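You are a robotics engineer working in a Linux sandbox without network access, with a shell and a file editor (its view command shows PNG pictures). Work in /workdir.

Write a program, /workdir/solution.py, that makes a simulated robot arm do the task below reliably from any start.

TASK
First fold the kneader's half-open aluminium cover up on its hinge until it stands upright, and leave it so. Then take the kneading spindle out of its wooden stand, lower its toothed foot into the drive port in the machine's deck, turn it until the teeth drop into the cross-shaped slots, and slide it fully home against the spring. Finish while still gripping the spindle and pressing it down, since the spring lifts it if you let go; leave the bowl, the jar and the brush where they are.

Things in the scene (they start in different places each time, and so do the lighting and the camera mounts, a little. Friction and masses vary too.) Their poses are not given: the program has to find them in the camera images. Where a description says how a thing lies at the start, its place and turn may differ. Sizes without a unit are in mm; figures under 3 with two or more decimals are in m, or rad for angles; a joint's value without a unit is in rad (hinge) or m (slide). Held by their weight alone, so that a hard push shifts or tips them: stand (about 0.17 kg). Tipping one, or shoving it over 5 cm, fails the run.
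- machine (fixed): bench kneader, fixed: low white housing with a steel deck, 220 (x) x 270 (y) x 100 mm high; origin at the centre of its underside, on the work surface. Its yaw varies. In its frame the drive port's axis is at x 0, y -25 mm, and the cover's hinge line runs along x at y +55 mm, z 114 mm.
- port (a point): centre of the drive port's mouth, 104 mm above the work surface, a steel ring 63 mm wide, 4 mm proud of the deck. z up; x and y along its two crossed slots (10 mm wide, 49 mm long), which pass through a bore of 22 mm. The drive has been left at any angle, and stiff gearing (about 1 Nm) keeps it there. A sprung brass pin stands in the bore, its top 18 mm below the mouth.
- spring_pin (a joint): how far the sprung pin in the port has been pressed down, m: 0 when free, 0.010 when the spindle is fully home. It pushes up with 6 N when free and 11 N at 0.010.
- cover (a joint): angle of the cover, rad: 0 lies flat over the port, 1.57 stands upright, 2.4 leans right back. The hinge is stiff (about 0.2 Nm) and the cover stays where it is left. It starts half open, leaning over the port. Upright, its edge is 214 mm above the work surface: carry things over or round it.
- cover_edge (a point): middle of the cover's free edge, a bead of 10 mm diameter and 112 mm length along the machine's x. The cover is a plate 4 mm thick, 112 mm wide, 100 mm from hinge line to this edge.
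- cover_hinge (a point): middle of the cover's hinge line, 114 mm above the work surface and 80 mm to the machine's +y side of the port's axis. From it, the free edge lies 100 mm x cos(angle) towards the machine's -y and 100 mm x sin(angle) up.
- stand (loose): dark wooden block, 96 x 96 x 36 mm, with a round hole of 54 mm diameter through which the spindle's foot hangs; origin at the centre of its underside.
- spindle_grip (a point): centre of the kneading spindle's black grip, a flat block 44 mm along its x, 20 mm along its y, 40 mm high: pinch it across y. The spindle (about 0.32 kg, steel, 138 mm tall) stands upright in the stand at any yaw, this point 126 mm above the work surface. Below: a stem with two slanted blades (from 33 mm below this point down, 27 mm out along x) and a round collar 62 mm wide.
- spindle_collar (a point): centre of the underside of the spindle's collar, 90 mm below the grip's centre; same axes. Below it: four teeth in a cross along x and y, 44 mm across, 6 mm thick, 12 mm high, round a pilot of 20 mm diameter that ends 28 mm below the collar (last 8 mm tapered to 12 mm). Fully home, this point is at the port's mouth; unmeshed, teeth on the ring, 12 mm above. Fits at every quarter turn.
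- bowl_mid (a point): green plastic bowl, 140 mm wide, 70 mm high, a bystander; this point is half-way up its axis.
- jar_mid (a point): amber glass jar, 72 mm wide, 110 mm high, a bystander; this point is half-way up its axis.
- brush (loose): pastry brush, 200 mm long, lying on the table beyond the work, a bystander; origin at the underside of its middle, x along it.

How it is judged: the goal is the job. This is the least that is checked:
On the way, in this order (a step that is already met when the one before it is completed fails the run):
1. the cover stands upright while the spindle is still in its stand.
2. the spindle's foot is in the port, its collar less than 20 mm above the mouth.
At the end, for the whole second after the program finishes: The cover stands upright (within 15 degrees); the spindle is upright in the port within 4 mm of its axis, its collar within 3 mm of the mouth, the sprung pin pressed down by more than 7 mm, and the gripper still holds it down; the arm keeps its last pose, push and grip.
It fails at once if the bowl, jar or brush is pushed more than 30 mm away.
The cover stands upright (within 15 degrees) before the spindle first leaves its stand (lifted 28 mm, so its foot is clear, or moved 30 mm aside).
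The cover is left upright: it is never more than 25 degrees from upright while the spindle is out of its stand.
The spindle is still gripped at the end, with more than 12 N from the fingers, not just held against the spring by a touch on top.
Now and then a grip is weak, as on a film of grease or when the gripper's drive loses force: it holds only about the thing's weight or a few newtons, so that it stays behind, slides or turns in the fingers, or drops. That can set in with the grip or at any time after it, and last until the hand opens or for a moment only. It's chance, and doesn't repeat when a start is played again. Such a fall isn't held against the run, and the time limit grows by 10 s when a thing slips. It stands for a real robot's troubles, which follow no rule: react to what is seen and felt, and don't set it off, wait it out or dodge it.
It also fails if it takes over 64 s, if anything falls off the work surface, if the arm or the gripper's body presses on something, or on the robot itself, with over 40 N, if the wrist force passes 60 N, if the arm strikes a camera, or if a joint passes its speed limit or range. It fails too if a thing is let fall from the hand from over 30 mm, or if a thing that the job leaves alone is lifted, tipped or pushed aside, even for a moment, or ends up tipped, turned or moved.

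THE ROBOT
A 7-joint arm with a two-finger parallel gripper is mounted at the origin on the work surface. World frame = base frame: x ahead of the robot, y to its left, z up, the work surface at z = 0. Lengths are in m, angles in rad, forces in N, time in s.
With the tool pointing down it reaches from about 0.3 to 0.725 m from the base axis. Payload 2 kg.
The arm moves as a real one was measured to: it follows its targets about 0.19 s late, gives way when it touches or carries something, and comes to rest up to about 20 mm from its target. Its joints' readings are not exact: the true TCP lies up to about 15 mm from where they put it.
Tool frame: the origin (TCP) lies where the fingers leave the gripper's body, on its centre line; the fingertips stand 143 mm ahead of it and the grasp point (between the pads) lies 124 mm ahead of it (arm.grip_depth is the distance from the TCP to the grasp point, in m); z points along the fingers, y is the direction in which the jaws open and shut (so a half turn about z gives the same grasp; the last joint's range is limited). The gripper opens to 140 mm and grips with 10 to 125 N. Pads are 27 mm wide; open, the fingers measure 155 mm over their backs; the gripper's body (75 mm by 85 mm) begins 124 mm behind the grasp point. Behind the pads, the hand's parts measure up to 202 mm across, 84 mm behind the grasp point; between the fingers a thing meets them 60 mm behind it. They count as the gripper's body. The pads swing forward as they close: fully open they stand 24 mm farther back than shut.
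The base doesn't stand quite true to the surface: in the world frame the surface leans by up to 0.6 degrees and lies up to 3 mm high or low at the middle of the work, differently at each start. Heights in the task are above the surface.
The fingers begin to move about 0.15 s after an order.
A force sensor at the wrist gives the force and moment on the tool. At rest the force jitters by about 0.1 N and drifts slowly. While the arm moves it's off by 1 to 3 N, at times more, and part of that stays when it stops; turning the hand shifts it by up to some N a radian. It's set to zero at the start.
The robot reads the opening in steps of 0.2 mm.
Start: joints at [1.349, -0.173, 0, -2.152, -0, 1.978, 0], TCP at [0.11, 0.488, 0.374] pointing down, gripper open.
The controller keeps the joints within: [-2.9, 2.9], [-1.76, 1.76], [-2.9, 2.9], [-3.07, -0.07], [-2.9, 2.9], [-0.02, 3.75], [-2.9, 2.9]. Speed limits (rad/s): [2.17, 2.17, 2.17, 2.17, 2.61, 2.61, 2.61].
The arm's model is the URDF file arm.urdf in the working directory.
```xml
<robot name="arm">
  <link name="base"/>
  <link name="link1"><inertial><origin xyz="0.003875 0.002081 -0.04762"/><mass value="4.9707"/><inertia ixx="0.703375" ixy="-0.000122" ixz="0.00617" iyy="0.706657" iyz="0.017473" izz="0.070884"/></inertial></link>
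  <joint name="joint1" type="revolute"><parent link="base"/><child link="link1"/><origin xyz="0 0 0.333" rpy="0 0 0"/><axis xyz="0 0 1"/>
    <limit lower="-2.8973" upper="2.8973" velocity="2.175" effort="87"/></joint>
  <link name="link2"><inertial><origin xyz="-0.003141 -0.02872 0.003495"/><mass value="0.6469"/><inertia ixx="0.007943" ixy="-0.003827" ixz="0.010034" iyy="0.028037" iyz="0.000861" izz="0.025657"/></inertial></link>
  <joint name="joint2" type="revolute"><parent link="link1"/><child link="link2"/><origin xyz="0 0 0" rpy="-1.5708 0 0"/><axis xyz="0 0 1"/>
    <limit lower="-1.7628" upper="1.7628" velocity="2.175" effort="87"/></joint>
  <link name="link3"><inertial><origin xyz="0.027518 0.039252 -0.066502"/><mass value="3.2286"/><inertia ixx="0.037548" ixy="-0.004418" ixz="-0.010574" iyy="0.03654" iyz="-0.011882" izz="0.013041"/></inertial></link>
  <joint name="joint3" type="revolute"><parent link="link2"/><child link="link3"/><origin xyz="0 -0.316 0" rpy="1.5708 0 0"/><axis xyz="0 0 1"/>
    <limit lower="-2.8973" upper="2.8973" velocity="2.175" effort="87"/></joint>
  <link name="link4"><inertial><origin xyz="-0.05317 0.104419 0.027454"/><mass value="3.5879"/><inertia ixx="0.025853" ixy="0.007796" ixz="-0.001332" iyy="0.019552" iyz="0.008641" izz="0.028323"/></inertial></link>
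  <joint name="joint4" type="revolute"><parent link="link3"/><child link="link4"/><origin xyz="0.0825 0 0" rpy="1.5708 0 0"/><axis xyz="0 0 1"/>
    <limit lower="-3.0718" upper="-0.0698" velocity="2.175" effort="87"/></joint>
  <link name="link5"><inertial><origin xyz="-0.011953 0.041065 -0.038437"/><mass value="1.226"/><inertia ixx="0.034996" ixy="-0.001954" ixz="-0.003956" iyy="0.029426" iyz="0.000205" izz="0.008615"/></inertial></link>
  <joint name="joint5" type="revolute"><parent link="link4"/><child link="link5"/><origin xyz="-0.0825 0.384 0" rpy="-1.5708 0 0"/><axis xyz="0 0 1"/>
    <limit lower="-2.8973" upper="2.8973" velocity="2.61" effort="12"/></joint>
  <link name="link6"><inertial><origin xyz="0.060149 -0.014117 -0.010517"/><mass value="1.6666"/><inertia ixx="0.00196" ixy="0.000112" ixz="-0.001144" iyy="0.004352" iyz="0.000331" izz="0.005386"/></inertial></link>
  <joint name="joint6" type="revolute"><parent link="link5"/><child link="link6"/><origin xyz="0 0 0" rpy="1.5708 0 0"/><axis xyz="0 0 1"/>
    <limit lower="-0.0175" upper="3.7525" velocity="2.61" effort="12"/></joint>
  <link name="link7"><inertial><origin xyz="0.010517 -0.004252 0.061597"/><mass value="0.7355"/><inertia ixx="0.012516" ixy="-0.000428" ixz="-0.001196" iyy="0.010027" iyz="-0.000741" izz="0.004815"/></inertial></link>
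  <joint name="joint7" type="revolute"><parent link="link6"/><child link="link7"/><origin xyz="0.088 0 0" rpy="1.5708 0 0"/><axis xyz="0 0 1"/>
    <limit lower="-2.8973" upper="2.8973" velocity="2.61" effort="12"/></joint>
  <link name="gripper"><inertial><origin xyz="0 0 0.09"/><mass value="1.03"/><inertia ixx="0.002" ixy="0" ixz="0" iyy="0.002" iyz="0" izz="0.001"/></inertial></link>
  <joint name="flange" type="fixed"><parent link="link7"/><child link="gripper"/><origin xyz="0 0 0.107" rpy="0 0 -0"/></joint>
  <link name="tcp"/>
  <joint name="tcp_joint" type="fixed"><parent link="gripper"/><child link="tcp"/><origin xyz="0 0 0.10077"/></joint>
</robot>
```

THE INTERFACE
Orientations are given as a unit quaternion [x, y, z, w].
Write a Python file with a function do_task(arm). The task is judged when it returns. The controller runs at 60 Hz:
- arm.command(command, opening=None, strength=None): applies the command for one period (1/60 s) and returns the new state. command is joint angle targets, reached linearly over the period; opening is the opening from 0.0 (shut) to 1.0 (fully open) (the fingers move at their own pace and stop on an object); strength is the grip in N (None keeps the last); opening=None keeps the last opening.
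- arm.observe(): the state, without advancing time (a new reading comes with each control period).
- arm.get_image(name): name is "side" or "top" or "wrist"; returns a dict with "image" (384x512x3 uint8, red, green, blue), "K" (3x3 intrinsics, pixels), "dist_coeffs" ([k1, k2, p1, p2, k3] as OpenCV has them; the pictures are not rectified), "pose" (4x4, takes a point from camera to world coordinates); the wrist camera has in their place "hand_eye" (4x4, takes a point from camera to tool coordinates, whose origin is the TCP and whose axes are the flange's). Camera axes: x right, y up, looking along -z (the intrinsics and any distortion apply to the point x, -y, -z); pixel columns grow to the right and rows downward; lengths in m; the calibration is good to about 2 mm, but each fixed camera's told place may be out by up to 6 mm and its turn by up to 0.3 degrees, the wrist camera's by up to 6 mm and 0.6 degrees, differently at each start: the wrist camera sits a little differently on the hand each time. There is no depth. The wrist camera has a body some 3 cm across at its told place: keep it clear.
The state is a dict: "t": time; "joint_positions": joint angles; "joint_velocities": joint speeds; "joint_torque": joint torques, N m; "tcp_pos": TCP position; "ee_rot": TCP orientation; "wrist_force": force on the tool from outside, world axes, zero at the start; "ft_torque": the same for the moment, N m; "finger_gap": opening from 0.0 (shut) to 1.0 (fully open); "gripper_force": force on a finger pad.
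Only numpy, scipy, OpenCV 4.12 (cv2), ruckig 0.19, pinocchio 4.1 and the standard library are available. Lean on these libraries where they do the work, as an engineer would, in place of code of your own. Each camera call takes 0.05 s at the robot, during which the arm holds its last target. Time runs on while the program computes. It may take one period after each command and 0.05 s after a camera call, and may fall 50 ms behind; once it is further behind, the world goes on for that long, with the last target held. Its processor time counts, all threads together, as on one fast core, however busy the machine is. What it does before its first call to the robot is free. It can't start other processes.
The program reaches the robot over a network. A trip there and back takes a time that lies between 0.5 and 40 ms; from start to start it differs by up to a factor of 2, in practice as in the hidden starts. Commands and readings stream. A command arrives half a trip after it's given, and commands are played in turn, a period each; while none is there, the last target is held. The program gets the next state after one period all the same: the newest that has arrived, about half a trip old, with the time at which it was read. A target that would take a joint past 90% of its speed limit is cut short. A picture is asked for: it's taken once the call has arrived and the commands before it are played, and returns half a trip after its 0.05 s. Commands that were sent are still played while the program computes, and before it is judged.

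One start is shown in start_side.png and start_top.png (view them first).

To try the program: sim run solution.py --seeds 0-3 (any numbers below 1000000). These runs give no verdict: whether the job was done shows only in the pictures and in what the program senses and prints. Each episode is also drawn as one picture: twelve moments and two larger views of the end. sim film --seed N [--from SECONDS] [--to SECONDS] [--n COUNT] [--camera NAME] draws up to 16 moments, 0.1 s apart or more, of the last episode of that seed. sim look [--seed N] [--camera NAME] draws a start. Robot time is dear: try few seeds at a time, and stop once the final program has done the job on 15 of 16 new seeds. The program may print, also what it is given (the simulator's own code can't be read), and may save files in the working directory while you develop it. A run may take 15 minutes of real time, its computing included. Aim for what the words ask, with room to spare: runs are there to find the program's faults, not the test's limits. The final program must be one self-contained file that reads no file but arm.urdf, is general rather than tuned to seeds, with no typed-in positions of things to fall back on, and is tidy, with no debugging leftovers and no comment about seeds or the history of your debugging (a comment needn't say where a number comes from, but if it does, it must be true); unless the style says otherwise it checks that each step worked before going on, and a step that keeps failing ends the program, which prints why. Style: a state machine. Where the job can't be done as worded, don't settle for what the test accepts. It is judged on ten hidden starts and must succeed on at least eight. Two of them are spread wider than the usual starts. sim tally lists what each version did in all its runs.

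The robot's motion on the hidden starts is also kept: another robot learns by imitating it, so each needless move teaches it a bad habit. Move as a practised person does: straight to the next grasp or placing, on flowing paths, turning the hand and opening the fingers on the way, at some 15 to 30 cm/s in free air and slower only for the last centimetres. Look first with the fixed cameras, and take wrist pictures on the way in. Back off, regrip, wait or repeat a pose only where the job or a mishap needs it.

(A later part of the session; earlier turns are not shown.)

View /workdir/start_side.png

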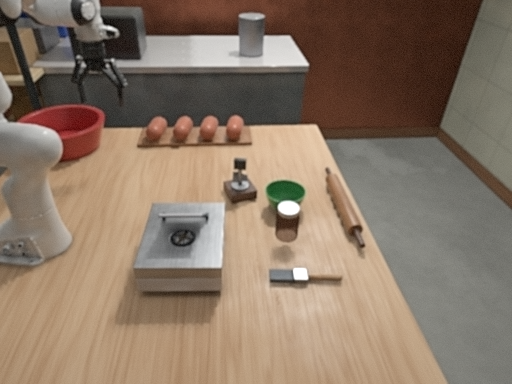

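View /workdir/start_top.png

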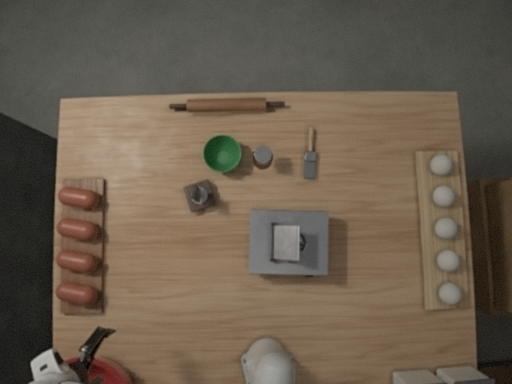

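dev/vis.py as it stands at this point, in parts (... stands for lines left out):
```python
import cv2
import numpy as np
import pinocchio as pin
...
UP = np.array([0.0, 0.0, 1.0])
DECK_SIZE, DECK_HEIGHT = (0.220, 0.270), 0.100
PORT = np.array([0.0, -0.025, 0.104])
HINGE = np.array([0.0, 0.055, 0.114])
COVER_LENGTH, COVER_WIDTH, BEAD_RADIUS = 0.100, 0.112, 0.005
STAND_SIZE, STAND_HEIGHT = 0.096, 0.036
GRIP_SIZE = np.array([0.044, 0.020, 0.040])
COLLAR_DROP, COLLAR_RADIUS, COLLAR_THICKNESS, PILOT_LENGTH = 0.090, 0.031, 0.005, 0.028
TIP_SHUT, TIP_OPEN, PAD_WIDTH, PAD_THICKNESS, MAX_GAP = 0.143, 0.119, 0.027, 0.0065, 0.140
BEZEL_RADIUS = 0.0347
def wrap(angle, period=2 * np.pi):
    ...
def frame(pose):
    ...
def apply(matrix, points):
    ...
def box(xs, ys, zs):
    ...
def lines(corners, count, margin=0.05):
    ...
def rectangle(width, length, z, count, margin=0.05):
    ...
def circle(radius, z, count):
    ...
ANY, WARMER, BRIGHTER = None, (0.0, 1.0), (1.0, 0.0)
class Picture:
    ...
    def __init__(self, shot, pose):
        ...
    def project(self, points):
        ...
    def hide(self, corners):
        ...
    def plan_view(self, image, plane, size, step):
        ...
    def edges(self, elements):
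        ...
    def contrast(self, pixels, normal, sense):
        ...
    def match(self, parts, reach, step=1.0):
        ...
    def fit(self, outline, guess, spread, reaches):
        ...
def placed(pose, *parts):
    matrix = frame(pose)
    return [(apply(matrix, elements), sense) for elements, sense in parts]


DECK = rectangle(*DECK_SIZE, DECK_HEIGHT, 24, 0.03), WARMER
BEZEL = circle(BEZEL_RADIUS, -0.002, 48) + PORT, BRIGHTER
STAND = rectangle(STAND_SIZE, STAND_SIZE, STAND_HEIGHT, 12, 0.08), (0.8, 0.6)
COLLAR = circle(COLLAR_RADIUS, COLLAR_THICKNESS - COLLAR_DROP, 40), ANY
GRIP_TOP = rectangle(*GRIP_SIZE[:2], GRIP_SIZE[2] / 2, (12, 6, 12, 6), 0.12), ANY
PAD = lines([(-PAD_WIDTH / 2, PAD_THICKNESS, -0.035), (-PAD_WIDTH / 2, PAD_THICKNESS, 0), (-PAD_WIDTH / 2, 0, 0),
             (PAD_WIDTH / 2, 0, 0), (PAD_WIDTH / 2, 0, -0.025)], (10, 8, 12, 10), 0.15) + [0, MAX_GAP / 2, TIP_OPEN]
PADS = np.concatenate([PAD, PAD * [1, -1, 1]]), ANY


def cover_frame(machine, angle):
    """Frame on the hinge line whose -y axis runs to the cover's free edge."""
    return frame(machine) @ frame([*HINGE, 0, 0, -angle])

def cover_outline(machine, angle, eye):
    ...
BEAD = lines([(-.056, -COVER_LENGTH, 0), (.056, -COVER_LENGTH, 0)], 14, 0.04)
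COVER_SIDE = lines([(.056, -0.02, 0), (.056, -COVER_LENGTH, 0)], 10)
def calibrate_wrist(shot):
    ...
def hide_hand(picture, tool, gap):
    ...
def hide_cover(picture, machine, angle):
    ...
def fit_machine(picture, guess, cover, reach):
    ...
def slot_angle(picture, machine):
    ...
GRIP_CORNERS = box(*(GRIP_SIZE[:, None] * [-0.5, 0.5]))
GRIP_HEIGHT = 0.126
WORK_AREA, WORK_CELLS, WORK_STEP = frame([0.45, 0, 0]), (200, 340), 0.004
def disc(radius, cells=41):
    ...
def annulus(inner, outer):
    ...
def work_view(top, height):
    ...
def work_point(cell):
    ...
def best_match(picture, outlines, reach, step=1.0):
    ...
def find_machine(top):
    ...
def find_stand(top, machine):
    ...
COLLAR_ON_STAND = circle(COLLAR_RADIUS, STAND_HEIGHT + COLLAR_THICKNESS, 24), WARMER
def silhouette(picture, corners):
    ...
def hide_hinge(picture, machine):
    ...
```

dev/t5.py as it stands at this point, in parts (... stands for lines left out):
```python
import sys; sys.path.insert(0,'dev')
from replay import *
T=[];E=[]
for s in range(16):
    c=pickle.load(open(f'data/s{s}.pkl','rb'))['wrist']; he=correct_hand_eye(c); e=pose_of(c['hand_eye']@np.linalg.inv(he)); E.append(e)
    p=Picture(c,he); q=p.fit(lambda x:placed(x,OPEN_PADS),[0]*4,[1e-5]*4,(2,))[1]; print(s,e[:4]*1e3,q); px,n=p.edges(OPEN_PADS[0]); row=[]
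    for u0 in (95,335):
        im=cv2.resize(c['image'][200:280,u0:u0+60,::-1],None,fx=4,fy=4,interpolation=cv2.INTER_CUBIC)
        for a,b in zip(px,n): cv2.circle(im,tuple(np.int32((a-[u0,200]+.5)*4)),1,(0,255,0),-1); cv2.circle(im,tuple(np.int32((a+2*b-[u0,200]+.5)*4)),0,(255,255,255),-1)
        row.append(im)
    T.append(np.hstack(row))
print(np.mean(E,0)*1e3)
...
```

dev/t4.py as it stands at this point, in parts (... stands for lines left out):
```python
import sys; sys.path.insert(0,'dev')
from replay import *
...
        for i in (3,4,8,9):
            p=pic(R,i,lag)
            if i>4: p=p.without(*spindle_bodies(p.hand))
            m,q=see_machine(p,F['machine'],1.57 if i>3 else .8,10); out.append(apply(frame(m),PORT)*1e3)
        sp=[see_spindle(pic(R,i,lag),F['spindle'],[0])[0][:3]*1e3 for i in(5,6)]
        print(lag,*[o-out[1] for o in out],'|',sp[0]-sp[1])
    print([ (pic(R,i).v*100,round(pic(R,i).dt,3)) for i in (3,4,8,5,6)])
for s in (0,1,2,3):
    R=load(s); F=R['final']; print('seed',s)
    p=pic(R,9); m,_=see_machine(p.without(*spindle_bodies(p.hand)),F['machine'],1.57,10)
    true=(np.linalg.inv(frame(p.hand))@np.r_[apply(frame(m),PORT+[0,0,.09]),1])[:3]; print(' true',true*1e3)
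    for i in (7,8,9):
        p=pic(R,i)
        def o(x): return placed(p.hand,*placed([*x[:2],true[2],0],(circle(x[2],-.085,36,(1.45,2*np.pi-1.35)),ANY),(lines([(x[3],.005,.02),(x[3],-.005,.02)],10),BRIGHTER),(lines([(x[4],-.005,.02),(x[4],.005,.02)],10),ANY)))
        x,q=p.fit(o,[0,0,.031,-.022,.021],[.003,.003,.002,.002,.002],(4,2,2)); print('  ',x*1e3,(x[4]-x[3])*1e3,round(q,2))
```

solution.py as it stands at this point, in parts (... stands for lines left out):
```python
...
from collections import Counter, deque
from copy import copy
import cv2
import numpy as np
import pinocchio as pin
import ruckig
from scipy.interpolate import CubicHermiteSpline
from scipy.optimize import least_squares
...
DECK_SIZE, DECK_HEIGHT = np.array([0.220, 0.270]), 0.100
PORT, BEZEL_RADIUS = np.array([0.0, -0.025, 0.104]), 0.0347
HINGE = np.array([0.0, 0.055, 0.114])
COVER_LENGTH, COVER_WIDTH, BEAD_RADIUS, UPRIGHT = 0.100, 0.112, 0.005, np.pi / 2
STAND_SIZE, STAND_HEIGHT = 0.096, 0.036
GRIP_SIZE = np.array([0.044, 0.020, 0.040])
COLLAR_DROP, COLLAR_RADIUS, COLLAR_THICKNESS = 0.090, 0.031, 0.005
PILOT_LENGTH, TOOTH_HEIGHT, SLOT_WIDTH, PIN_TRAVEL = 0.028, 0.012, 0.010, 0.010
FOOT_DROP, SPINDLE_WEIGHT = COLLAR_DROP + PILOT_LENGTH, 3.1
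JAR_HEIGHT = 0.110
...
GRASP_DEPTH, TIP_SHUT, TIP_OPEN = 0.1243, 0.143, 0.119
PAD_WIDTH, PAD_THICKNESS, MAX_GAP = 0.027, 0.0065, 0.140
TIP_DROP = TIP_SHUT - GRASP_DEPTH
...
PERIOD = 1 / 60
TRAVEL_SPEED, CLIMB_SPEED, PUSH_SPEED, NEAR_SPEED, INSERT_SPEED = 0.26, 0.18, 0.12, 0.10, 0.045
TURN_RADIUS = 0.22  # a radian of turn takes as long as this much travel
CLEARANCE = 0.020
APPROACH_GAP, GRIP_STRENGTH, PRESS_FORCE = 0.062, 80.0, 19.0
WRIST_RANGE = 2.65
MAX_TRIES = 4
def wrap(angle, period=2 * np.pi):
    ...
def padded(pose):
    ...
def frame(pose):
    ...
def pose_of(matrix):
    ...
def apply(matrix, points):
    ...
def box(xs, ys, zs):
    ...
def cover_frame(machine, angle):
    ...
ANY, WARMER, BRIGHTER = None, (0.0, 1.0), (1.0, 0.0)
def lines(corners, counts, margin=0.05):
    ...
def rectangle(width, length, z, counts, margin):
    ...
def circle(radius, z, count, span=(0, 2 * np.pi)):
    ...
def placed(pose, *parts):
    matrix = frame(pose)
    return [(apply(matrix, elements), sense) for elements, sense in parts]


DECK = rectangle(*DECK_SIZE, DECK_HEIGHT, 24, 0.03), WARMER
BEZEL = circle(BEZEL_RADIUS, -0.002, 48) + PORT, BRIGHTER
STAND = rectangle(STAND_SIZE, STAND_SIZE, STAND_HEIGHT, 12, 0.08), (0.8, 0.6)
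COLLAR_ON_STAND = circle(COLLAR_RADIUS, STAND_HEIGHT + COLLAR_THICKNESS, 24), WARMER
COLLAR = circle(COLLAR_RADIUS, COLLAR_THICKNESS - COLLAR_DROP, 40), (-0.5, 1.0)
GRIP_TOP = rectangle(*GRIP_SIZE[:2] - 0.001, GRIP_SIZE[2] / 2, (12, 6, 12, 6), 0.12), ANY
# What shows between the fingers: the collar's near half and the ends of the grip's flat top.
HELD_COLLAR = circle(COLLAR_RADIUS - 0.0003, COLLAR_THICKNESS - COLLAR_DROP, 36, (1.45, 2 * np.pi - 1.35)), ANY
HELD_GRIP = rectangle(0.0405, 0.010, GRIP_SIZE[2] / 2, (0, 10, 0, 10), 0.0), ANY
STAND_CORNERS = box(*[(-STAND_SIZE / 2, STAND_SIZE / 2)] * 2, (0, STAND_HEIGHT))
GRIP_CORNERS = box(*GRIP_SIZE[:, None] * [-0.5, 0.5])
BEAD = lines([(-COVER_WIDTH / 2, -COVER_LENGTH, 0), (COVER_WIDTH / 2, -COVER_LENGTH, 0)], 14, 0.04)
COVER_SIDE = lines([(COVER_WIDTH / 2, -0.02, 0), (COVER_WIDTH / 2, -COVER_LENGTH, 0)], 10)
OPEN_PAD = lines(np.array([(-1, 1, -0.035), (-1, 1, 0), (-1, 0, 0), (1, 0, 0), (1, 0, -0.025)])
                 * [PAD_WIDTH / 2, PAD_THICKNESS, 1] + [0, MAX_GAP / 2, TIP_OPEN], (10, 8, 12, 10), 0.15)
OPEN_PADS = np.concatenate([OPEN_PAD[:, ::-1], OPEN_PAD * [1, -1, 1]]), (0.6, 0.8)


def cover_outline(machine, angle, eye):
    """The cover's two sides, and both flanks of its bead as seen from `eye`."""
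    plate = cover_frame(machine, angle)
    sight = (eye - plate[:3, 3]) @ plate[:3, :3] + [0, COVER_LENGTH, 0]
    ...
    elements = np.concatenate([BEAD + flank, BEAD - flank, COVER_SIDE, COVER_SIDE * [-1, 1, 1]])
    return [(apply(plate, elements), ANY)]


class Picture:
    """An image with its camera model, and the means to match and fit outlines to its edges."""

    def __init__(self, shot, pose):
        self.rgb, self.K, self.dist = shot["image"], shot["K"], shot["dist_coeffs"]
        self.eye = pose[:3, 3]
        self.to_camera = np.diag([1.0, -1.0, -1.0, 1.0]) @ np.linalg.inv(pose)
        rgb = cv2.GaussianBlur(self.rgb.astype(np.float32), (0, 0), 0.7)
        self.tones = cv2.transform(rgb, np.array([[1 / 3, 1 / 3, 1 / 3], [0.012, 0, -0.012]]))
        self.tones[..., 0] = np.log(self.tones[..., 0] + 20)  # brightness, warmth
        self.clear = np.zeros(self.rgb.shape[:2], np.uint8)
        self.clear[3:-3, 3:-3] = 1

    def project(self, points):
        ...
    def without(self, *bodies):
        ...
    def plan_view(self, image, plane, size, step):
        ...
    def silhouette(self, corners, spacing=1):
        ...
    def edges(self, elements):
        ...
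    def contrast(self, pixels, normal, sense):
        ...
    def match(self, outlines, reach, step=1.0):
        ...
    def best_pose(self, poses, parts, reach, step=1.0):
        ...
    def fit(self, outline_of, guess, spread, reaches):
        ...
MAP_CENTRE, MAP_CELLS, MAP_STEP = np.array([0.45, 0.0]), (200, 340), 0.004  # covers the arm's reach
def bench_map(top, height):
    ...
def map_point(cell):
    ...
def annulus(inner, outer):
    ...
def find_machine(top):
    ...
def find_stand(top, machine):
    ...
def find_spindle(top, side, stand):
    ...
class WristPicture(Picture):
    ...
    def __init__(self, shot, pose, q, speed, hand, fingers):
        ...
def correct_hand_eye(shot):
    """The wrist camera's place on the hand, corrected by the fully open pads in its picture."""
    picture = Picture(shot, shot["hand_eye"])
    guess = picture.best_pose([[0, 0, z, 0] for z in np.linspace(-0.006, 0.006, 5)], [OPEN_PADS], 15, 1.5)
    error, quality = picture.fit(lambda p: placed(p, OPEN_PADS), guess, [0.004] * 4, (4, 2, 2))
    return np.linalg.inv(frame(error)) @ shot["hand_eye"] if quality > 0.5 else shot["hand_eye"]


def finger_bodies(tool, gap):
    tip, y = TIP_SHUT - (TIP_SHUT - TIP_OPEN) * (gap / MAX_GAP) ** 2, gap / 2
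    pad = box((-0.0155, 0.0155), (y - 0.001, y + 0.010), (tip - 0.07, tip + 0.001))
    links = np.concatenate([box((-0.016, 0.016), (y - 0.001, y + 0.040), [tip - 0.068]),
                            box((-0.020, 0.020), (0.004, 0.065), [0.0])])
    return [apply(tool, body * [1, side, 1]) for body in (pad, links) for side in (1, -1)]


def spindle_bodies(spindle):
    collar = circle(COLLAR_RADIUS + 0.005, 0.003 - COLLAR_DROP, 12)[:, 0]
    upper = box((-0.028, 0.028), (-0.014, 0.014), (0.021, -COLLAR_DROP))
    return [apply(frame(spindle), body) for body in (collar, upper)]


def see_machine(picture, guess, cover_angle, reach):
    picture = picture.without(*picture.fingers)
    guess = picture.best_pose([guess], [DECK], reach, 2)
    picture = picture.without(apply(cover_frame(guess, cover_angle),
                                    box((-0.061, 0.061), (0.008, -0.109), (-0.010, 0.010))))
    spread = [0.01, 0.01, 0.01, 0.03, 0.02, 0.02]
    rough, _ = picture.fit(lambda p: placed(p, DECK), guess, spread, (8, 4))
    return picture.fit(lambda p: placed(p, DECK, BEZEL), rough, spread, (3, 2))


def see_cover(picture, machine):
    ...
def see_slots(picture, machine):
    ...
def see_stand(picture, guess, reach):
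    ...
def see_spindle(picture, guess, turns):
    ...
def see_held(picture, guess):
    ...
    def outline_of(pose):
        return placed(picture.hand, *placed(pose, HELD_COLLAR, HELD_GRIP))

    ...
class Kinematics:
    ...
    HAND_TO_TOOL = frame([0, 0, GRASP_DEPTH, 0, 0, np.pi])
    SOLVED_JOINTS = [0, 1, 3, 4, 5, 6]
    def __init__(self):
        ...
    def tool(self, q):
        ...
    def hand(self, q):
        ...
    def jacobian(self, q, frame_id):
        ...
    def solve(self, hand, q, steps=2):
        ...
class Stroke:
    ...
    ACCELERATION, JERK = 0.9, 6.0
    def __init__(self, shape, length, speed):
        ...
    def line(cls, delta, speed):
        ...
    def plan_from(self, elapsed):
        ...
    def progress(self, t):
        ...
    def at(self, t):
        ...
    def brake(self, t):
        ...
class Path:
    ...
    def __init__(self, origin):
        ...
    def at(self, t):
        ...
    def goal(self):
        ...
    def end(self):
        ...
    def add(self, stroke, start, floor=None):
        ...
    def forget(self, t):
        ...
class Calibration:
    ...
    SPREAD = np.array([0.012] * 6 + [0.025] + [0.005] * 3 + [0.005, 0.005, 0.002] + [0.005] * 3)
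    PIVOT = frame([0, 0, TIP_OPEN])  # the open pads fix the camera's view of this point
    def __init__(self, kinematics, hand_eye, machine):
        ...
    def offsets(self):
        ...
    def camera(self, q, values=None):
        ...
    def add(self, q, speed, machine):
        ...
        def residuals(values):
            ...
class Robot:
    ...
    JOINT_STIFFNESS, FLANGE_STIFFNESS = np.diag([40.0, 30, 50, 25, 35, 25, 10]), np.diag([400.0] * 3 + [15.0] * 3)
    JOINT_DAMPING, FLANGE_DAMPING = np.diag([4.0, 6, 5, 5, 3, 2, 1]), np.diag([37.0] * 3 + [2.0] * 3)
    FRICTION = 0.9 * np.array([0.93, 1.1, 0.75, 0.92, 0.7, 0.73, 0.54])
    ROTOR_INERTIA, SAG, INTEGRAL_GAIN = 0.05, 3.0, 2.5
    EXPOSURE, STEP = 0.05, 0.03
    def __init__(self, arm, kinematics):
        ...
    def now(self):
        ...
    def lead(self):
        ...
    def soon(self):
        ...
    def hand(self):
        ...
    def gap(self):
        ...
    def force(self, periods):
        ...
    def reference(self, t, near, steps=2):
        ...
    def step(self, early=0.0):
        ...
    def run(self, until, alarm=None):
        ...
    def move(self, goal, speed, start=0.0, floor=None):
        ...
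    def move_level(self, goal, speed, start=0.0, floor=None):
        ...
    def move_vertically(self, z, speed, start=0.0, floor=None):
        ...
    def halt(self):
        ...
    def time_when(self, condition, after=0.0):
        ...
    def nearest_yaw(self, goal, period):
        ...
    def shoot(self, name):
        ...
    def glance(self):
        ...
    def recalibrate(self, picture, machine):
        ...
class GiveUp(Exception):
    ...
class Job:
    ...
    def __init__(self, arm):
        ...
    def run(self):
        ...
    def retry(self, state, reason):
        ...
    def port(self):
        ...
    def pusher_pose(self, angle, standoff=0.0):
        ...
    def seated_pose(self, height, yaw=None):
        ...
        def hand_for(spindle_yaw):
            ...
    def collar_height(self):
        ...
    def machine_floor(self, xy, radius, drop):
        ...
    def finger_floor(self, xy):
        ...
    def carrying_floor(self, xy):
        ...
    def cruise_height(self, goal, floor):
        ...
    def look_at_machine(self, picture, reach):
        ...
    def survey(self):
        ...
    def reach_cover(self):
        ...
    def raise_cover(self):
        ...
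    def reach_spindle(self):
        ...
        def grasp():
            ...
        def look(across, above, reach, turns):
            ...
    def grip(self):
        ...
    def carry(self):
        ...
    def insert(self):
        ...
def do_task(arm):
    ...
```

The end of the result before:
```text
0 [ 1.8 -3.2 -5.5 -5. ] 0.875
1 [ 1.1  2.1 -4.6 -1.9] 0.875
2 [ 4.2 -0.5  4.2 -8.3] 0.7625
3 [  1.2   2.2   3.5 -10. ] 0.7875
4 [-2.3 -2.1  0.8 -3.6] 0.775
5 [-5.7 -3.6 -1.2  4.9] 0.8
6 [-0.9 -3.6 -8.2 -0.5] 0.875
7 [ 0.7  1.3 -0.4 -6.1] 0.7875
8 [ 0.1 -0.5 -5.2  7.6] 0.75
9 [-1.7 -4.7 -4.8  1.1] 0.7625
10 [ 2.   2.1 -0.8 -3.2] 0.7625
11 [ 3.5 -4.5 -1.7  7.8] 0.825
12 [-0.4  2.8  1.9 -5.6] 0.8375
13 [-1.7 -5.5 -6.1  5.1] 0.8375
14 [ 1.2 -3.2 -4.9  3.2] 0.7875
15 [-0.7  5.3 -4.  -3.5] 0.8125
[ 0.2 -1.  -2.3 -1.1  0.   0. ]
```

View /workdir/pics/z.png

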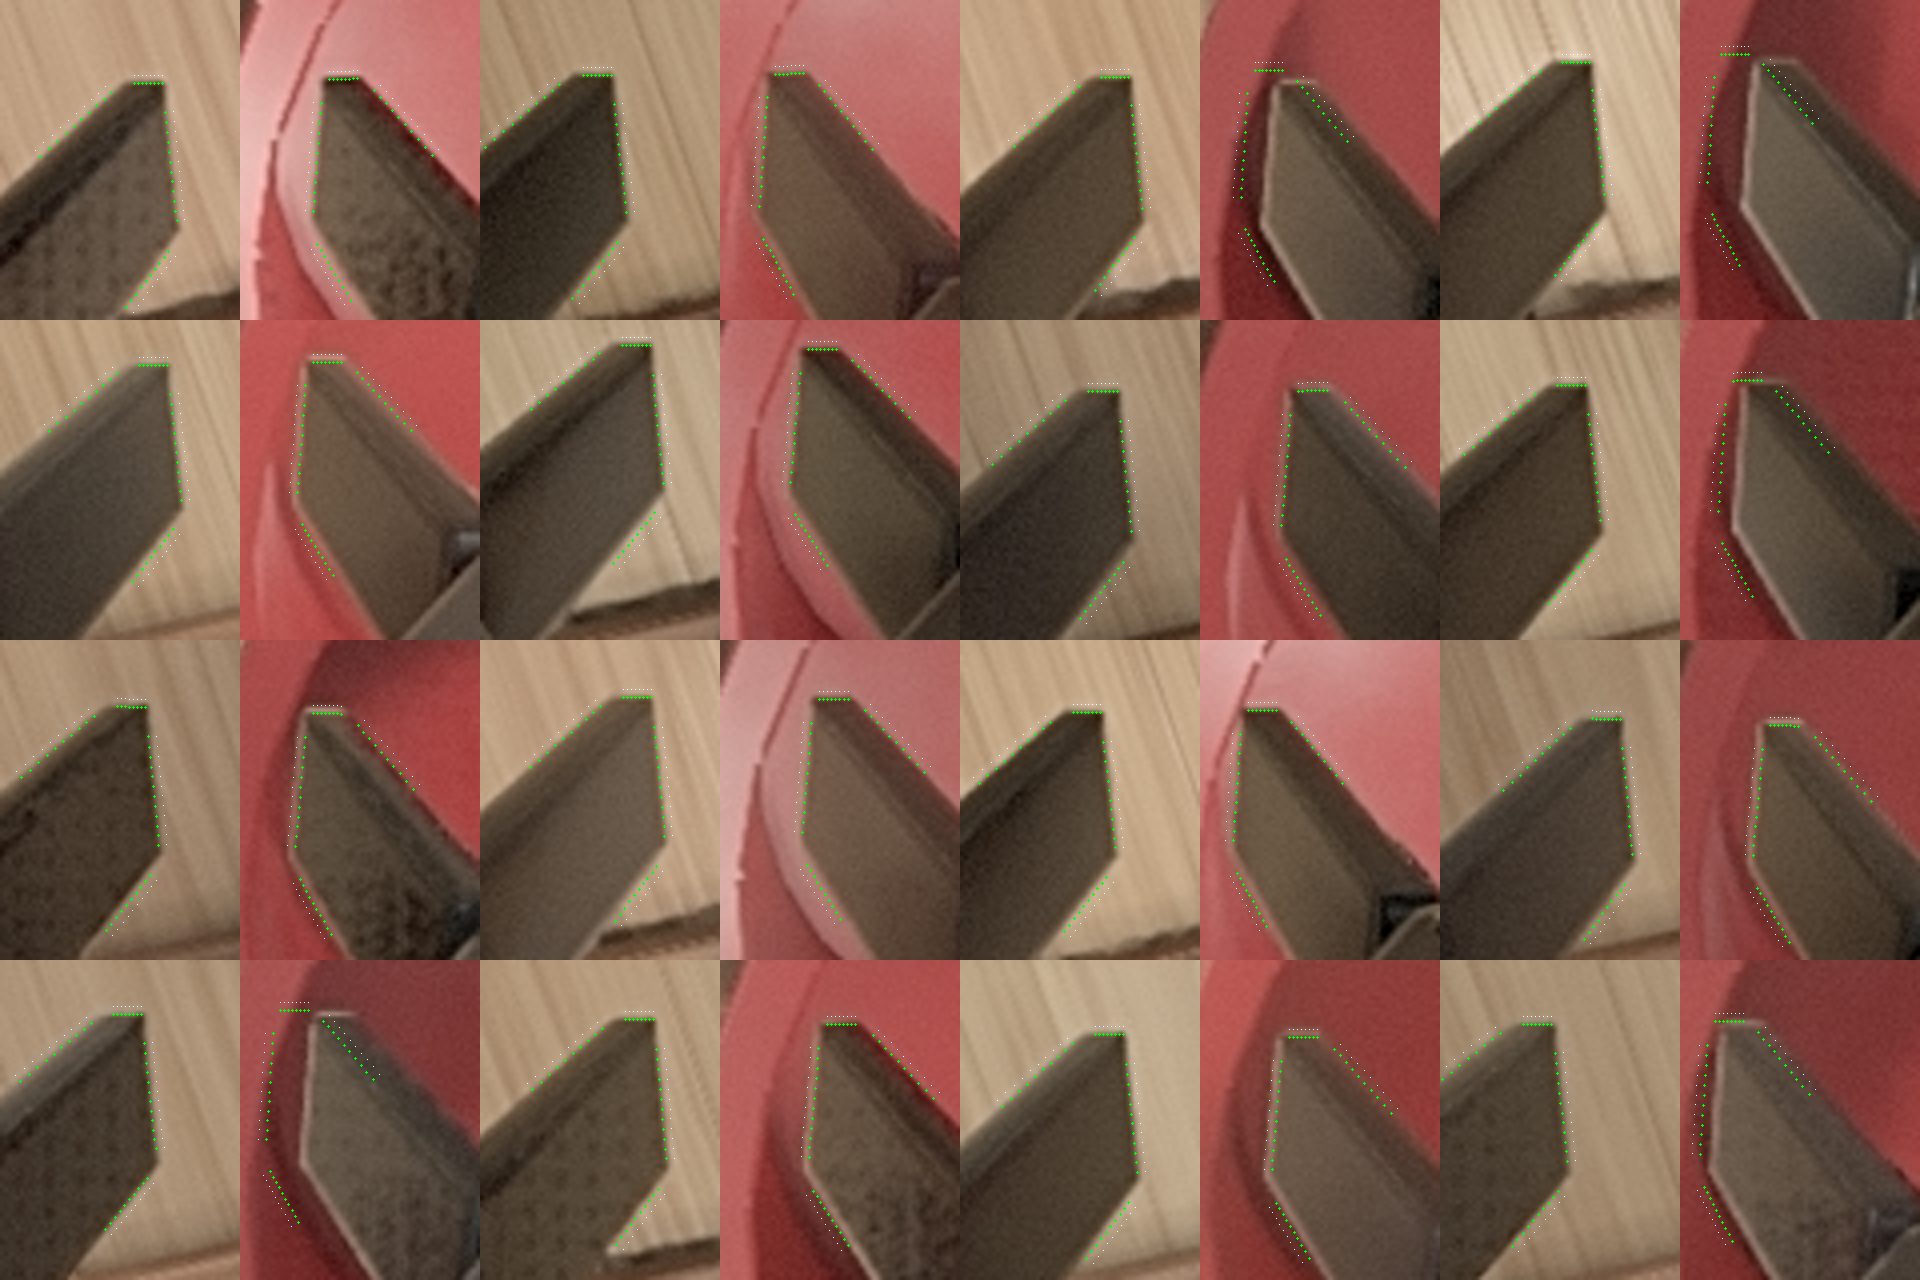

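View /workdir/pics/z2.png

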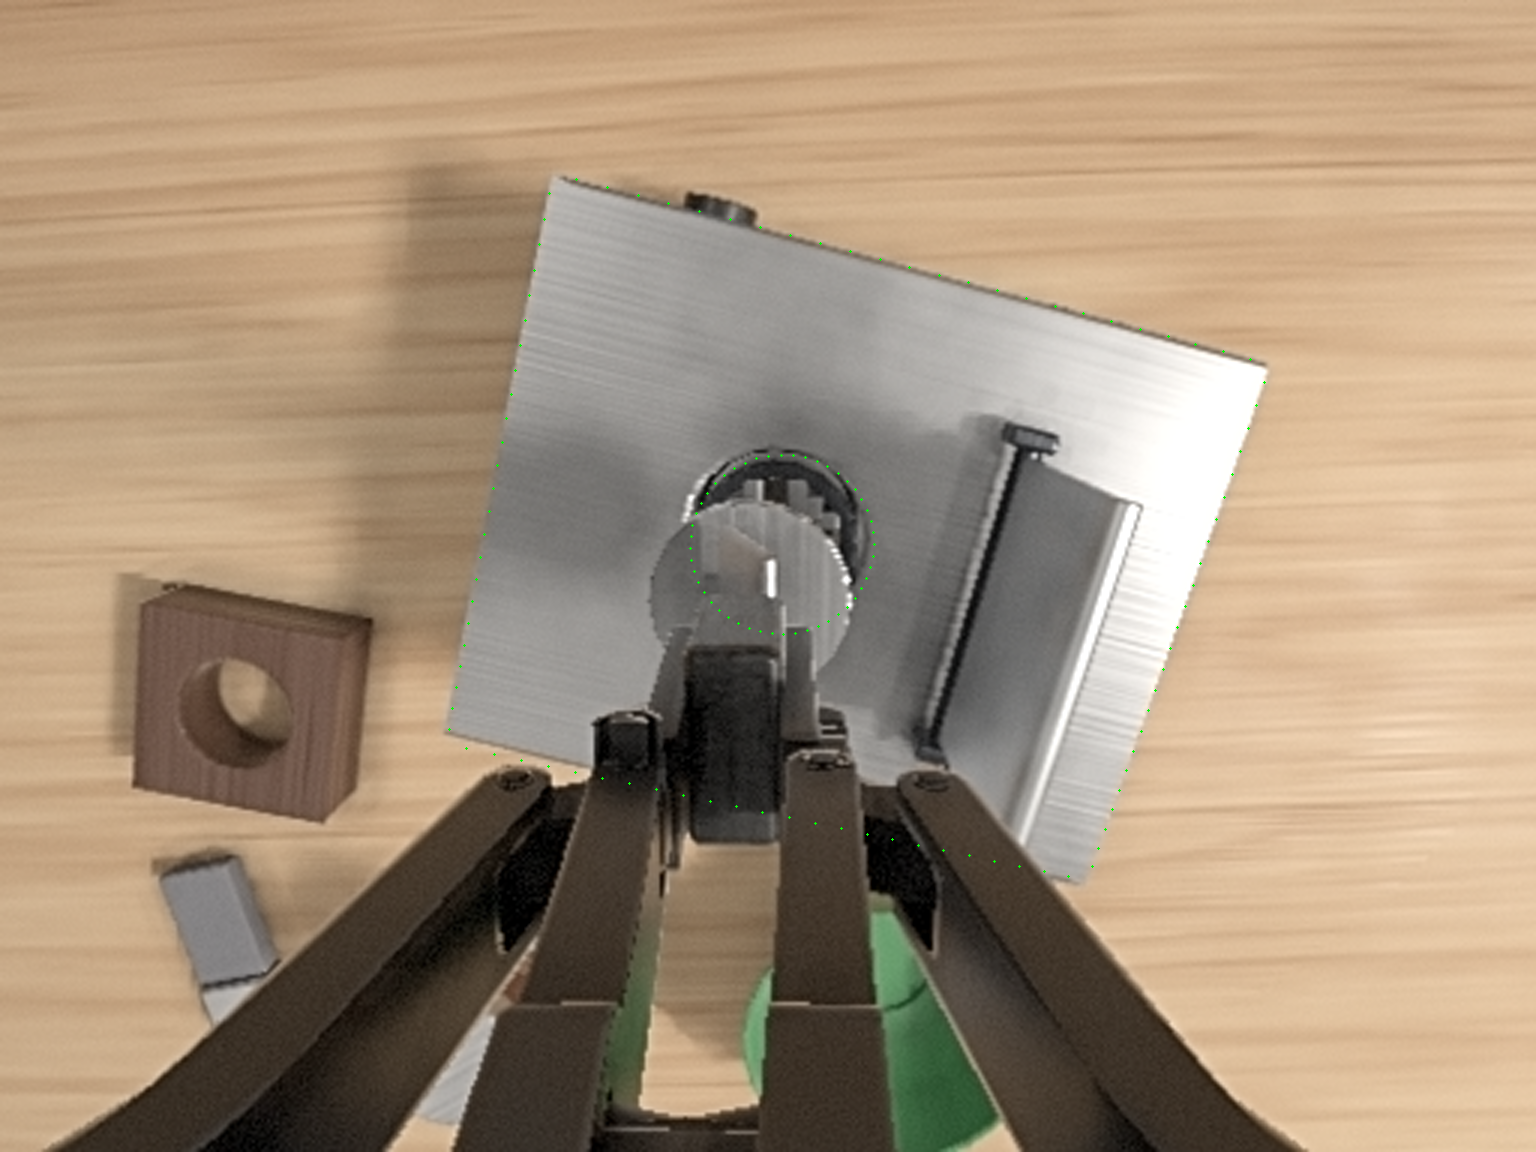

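```bash
cd /workdir; python - <<'E'
s=open('solution.py').read()
def rep(a,b,n=1):
    global s
    assert s.count(a)>=1,a
    s=s.replace(a,b)
rep("[1, -1, 1]]), (0.6, 0.8)","[1, -1, 1]]), ANY")
rep('''    def __init__(self, shot, pose):
        self.rgb''','''    def __init__(self, shot, pose, warmth=(0.012, 0, -0.012)):
        self.rgb''')
rep("[0.012, 0, -0.012]]))","warmth]))")
rep('''Picture(shot, shot["hand_eye"])''','''Picture(shot, shot["hand_eye"], warmth=(0.02, -0.02, 0))  # tells the brown pads from red things too''')
rep('''def see_machine(picture, guess, cover_angle, reach):
    picture = picture.without(*picture.fingers)
    guess = picture.best_pose([guess], [DECK], reach, 2)
''','''def see_machine(picture, guess, cover_angle, doubt):
    """The machine's pose, from a guess that may be `doubt` metres out."""
    picture = picture.without(*picture.fingers)
    spread = doubt * np.array([1, 1, 0.7, 1.5, 1.5, 1.5])
    if doubt > 0.005:
        guess = picture.best_pose([guess], [DECK], 2400 * doubt, 2)
''')
rep('''    spread = [0.01, 0.01, 0.01, 0.03, 0.02, 0.02]
    rough, _ = picture.fit(lambda p: placed(p, DECK), guess, spread, (8, 4))
    return picture.fit(lambda p: placed(p, DECK, BEZEL), rough, spread, (3, 2))
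''','''    return picture.fit(lambda p: placed(p, DECK, BEZEL), guess, spread, (8, 5, 3, 2))
''')
rep('''    links = np.concatenate([box((-0.016, 0.016), (y - 0.001, y + 0.040), [tip - 0.068]),
                            box((-0.020, 0.020), (0.004, 0.065), [0.0])])
    return [apply(tool, body * [1, side, 1]) for body in (pad, links) for side in (1, -1)]''','''    knuckle = box((-0.021, 0.021), (y - 0.001, y + 0.017), (tip - 0.09, tip - 0.066))
    links = np.concatenate([box((-0.014, 0.014), (y - 0.001, y + 0.036), [tip - 0.073]),
                            box((-0.014, 0.020), (0.004, 0.056), [0.0])])
    return [apply(tool, body * [1, side, 1]) for body in (pad, knuckle, links) for side in (1, -1)]''')
rep("HELD_COLLAR = circle(COLLAR_RADIUS - 0.0003,","HELD_COLLAR = circle(COLLAR_RADIUS,")
rep("HELD_GRIP = rectangle(0.0405, 0.010, GRIP_SIZE[2] / 2, (0, 10, 0, 10), 0.0), ANY","""NEAR_END = lines([(-0.0223, 0.005, GRIP_SIZE[2] / 2), (-0.0223, -0.005, GRIP_SIZE[2] / 2)], 12), BRIGHTER
FAR_END = lines([(0.0211, -0.005, GRIP_SIZE[2] / 2), (0.0211, 0.005, GRIP_SIZE[2] / 2)], 12), ANY""")
rep("HELD_COLLAR, HELD_GRIP","HELD_COLLAR, NEAR_END, FAR_END")
rep("and the ends of the grip's flat top","and the ends of the grip's top")
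open('solution.py','w').write(s)
E
python - <<'E'
s=open('/workdir/dev/t5.py').read()
s=s[:s.index('R=load(2)')].replace("p=Picture(c,he)","p=Picture(c,he,(.02,-.02,0))")+'''
ims=[]
for s in (0,1,2,3):
    R=load(s); print('seed',s); he=correct_hand_eye(R['shots'][2][1]); top=R['shots'][0][1]; m0,_=find_machine(Picture(top,top['pose'])); c=R['c']=Calibration(K,he,m0); m=m0
    for i in (3,4):
        p=pic(R,i,.057); m,q=see_machine(p,m,.8 if i==3 or s==1 else 1.57,.015 if i==3 else .004); m=c.add(p.q,np.linalg.norm(p.v),m); print(' ',i,apply(frame(m),PORT)*1e3,round(q,2),see_cover(p.without(*p.fingers),m))
    print('  cal',c.values*1e3)
    p=pic(R,4,.057).without(*p.fingers); ims.append(p.rgb[...,::-1]//(2-p.clear[...,None]))
    p=pic(R,6,.057); st,q=see_stand(p,R['final']['stand'],8); sp,q2=see_spindle(p,np.r_[st[:3]+[0,0,.126],R['final']['spindle'][3:]],[0]); print('  stand',st*1e3,sp*1e3,q,q2)
    h=np.zeros(6)
    for i in (7,8,9):
        p=pic(R,i,.057); h,q=see_held(p,h); print('  held',h*1e3,round(q,2),'collar',apply(frame(h),[0,0,-.09])*1e3)
        if i>7:
          for d in(.002,.004):
            mm,q=see_machine(p.without(*spindle_bodies(p.hand)),m,1.57,d); print('     ',i,d,(apply(frame(mm),PORT)-apply(frame(m),PORT))*1e3,(mm-m)[3:]*1e3,round(q,2),'collar-port',(apply(frame(p.hand)@frame(h),[0,0,-.09])-apply(frame(mm),PORT))*1e3)
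cv2.imwrite('pics/z2.png',np.hstack(ims))
'''
open('/workdir/dev/t5.py','w').write(s)
E
OMP_NUM_THREADS=1 python dev/t5.py
```

View /workdir/pics/z.png

View /workdir/pics/z2.png

```text
0 [ 1.8 -3.2 -5.5 -5.4] 0.85
1 [ 1.1  2.3 -4.3 -2.5] 0.875
2 [ 3.  -2.5 -1.1 -1. ] 0.9125
3 [-1.6 -1.3 -5.  -8. ] 0.9375
4 [-2.5 -2.   1.  -7.5] 0.875
5 [-5.7 -3.5 -1.   3.9] 0.875
6 [-1.1 -3.6 -8.  -4. ] 0.875
7 [-0.6 -0.2 -4.  -6.9] 0.875
8 [ 0.1  0.3 -3.4 -0.8] 0.9625
9 [-1.7 -4.7 -4.8  0.4] 0.8625
10 [ 2.   2.2 -0.7 -4. ] 0.875
11 [ 3.3 -3.9 -0.2 -1.6] 0.95
12 [-3.2 -0.5 -6.1 -6.1] 0.875
13 [-1.6 -5.1 -5.3  2.9] 0.925
14 [ 1.1 -2.5 -3.2 -6.3] 0.925
15 [-1.7  4.3 -6.1 -7.3] 0.9375
[-0.5 -1.5 -3.6 -3.4  0.  -0. ]
seed 0
  3 [513.1 213.3 104.6] 0.94 (np.float64(0.8399999999999999), np.float64(0.3115851680437724))
  4 [512.8 214.6 104.9] 0.97 (np.float64(1.5599999999999996), np.float64(0.2561230460802714))
  cal [ 0.9  8.4  2.7 -5.  15.9 -9.5 20.1  0.8 -0.3  3.2 -0.8 -2.5 -0.3  1.  -3.3  1.1]
  stand [ 588.9 -181.9   -2.5  206.9] [ 588.8 -182.1  123.2 1280.3   -3.7    0.1] 0.9125 0.9473684210526315
  held [ 2.4 -0.5 -7.5 -0.  -9.8 -0.3] 0.98 collar [  3.3  -0.5 -97.5]
  held [ 1.5  0.  -6.2 -0.  -4.8 -0.2] 0.82 collar [  1.9   0.  -96.2]
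      8 0.002 [-0.4 -1.7  0.7] [-0.5  0.7  1.6] 0.97 collar-port [-0.4 -9.6 70. ]
      8 0.004 [-0.3 -1.8  0.8] [-0.3  2.5  4.4] 0.97 collar-port [-0.5 -9.5 69.9]
  held [ 1.6 -0.2 -6.2 -0.  -8.7 -0.4] 0.87 collar [  2.4  -0.2 -96.2]
      9 0.002 [-0.6 -0.9 -0.6] [-1.3  2.6  1.1] 0.97 collar-port [ 0.9 -0.4 -0.8]
      9 0.004 [-0.5 -1.1 -0.6] [-1.5  8.4  1.6] 0.97 collar-port [ 0.7 -0.2 -0.7]
seed 1
  3 [ 536.3 -147.7  104.2] 0.97 (np.float64(0.48), np.float64(0.3795505364735921))
  4 [ 536.5 -147.9  104.3] 0.96 (np.float64(0.6399999999999999), np.float64(0.5471154451370239))
  cal [ 6.2  1.3  6.2 -7.7 10.  -8.4 28.8  1.2  0.7  0.   2.1 -5.  -0.1  1.3  0.   0.8]
  stand [422.6 244.5   2.3 121.1] [ 422.9  244.8  127.1 2750.5  -10.5   -2. ] 0.8095238095238095 0.8157894736842105
  held [  2.1   0.   -0.9   0.  -18.7   0.1] 1.0 collar [  3.8   0.1 -90.9]
  held [  1.7   0.4  -0.5   0.1 -12.8   0.4] 0.92 collar [  2.9   0.5 -90.5]
      8 0.002 [-0.  -0.2  1. ] [ 0.8  0.3 -0.7] 1.0 collar-port [-0.7 -1.1 92.1]
      8 0.004 [-0.  -0.2  1.3] [ 0.7  0.6 -2.6] 1.0 collar-port [-0.7 -1.1 91.8]
  held [  1.4  -0.1   1.2   0.  -16.6   0.2] 0.93 collar [  2.9  -0.1 -88.8]
      9 0.002 [-0.5 -0.2  0.1] [ 0.9  0.  -0.4] 1.0 collar-port [-0.4 -0.5  1.3]
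      9 0.004 [-0.5 -0.1  0.1] [ 1.3  1.4 -2.2] 1.0 collar-port [-0.4 -0.6  1.3]
seed 2
  3 [526.4  99.9 104.2] 0.97 (np.float64(0.7199999999999999), np.float64(0.3634911775588989))
  4 [527.1 100.6 104.9] 0.95 (np.float64(1.5999999999999992), np.float64(0.2772666811943054))
  cal [ 3.3  8.1  1.8 -3.1  9.  -4.4 22.   0.9 -0.5  1.4 -1.  -3.5 -0.   1.2 -1.6  1.5]
  stand [ 615.9 -161.7   -2.5 1345.8] [ 615.2 -162.2  122.8 2719.4   11.4   -7.2] 0.8875 0.9210526315789473
  held [-0.4  1.   2.9 -0.  -6.3  0.8] 1.0 collar [  0.1   1.1 -87. ]
  held [-0.5  1.3  3.2 -0.  -2.9  1.1] 0.98 collar [ -0.2   1.4 -86.8]
      8 0.002 [1.4 1.1 0.1] [-1.1  1.4  0.2] 0.84 collar-port [ 1.1 -7.4 68.7]
      8 0.004 [1.5 1.1 0.1] [-0.7  3.6  0. ] 0.85 collar-port [ 1.  -7.4 68.7]
  held [-0.5  1.2  3.1 -0.  -2.   1.1] 0.92 collar [ -0.3   1.3 -86.9]
      9 0.002 [ 0.6  1.  -0.3] [-1.8  1.9  0.5] 0.98 collar-port [ 0.3  0.7 -1.2]
      9 0.004 [ 0.6  0.8 -0.5] [-2.   4.1  2.6] 0.98 collar-port [ 0.3  0.9 -1. ]
seed 3
  3 [ 413.5 -224.2  100.9] 0.99 (np.float64(0.7599999999999998), np.float64(0.3205106258392334))
  4 [ 413.3 -223.9  102.1] 1.0 (np.float64(1.5199999999999996), np.float64(0.3581122159957886))
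  cal [  0.8   3.4   1.4   1.9   2.9 -17.8  18.3   0.7   1.1   4.1  -2.1  -1.3  -1.4   0.8  -4.9  -1.5]
  stand [386.4 176.7  -4.3 -49.6] [ 387.6  176.5  122.3 2878.8    1.    -3. ] 0.7625 0.9342105263157895
  held [ 3.6  0.4 -5.8  0.   0.6  0.4] 1.0 collar [  3.6   0.4 -95.8]
  held [ 3.7  0.2 -6.4  0.2  3.8  0.1] 0.8 collar [  3.4   0.2 -96.4]
      8 0.002 [-1.3 -0.8  0.5] [-0.9  1.  -0.1] 1.0 collar-port [-1.   2.2 90.5]
      8 0.004 [-1.2 -0.8  0.3] [-2.3  4.5 -1.2] 1.0 collar-port [-1.1  2.1 90.7]
  held [  2.9   0.9  -2.5   0.1 -13.2   0.7] 0.93 collar [  4.1   1.  -92.5]
      9 0.002 [-0.5  0.  -0.4] [-0.2  0.   1. ] 1.0 collar-port [1.4 0.4 1.8]
      9 0.004 [-0.4  0.1 -0.5] [-0.2  0.3  0.5] 1.0 collar-port [1.3 0.4 2. ]
```

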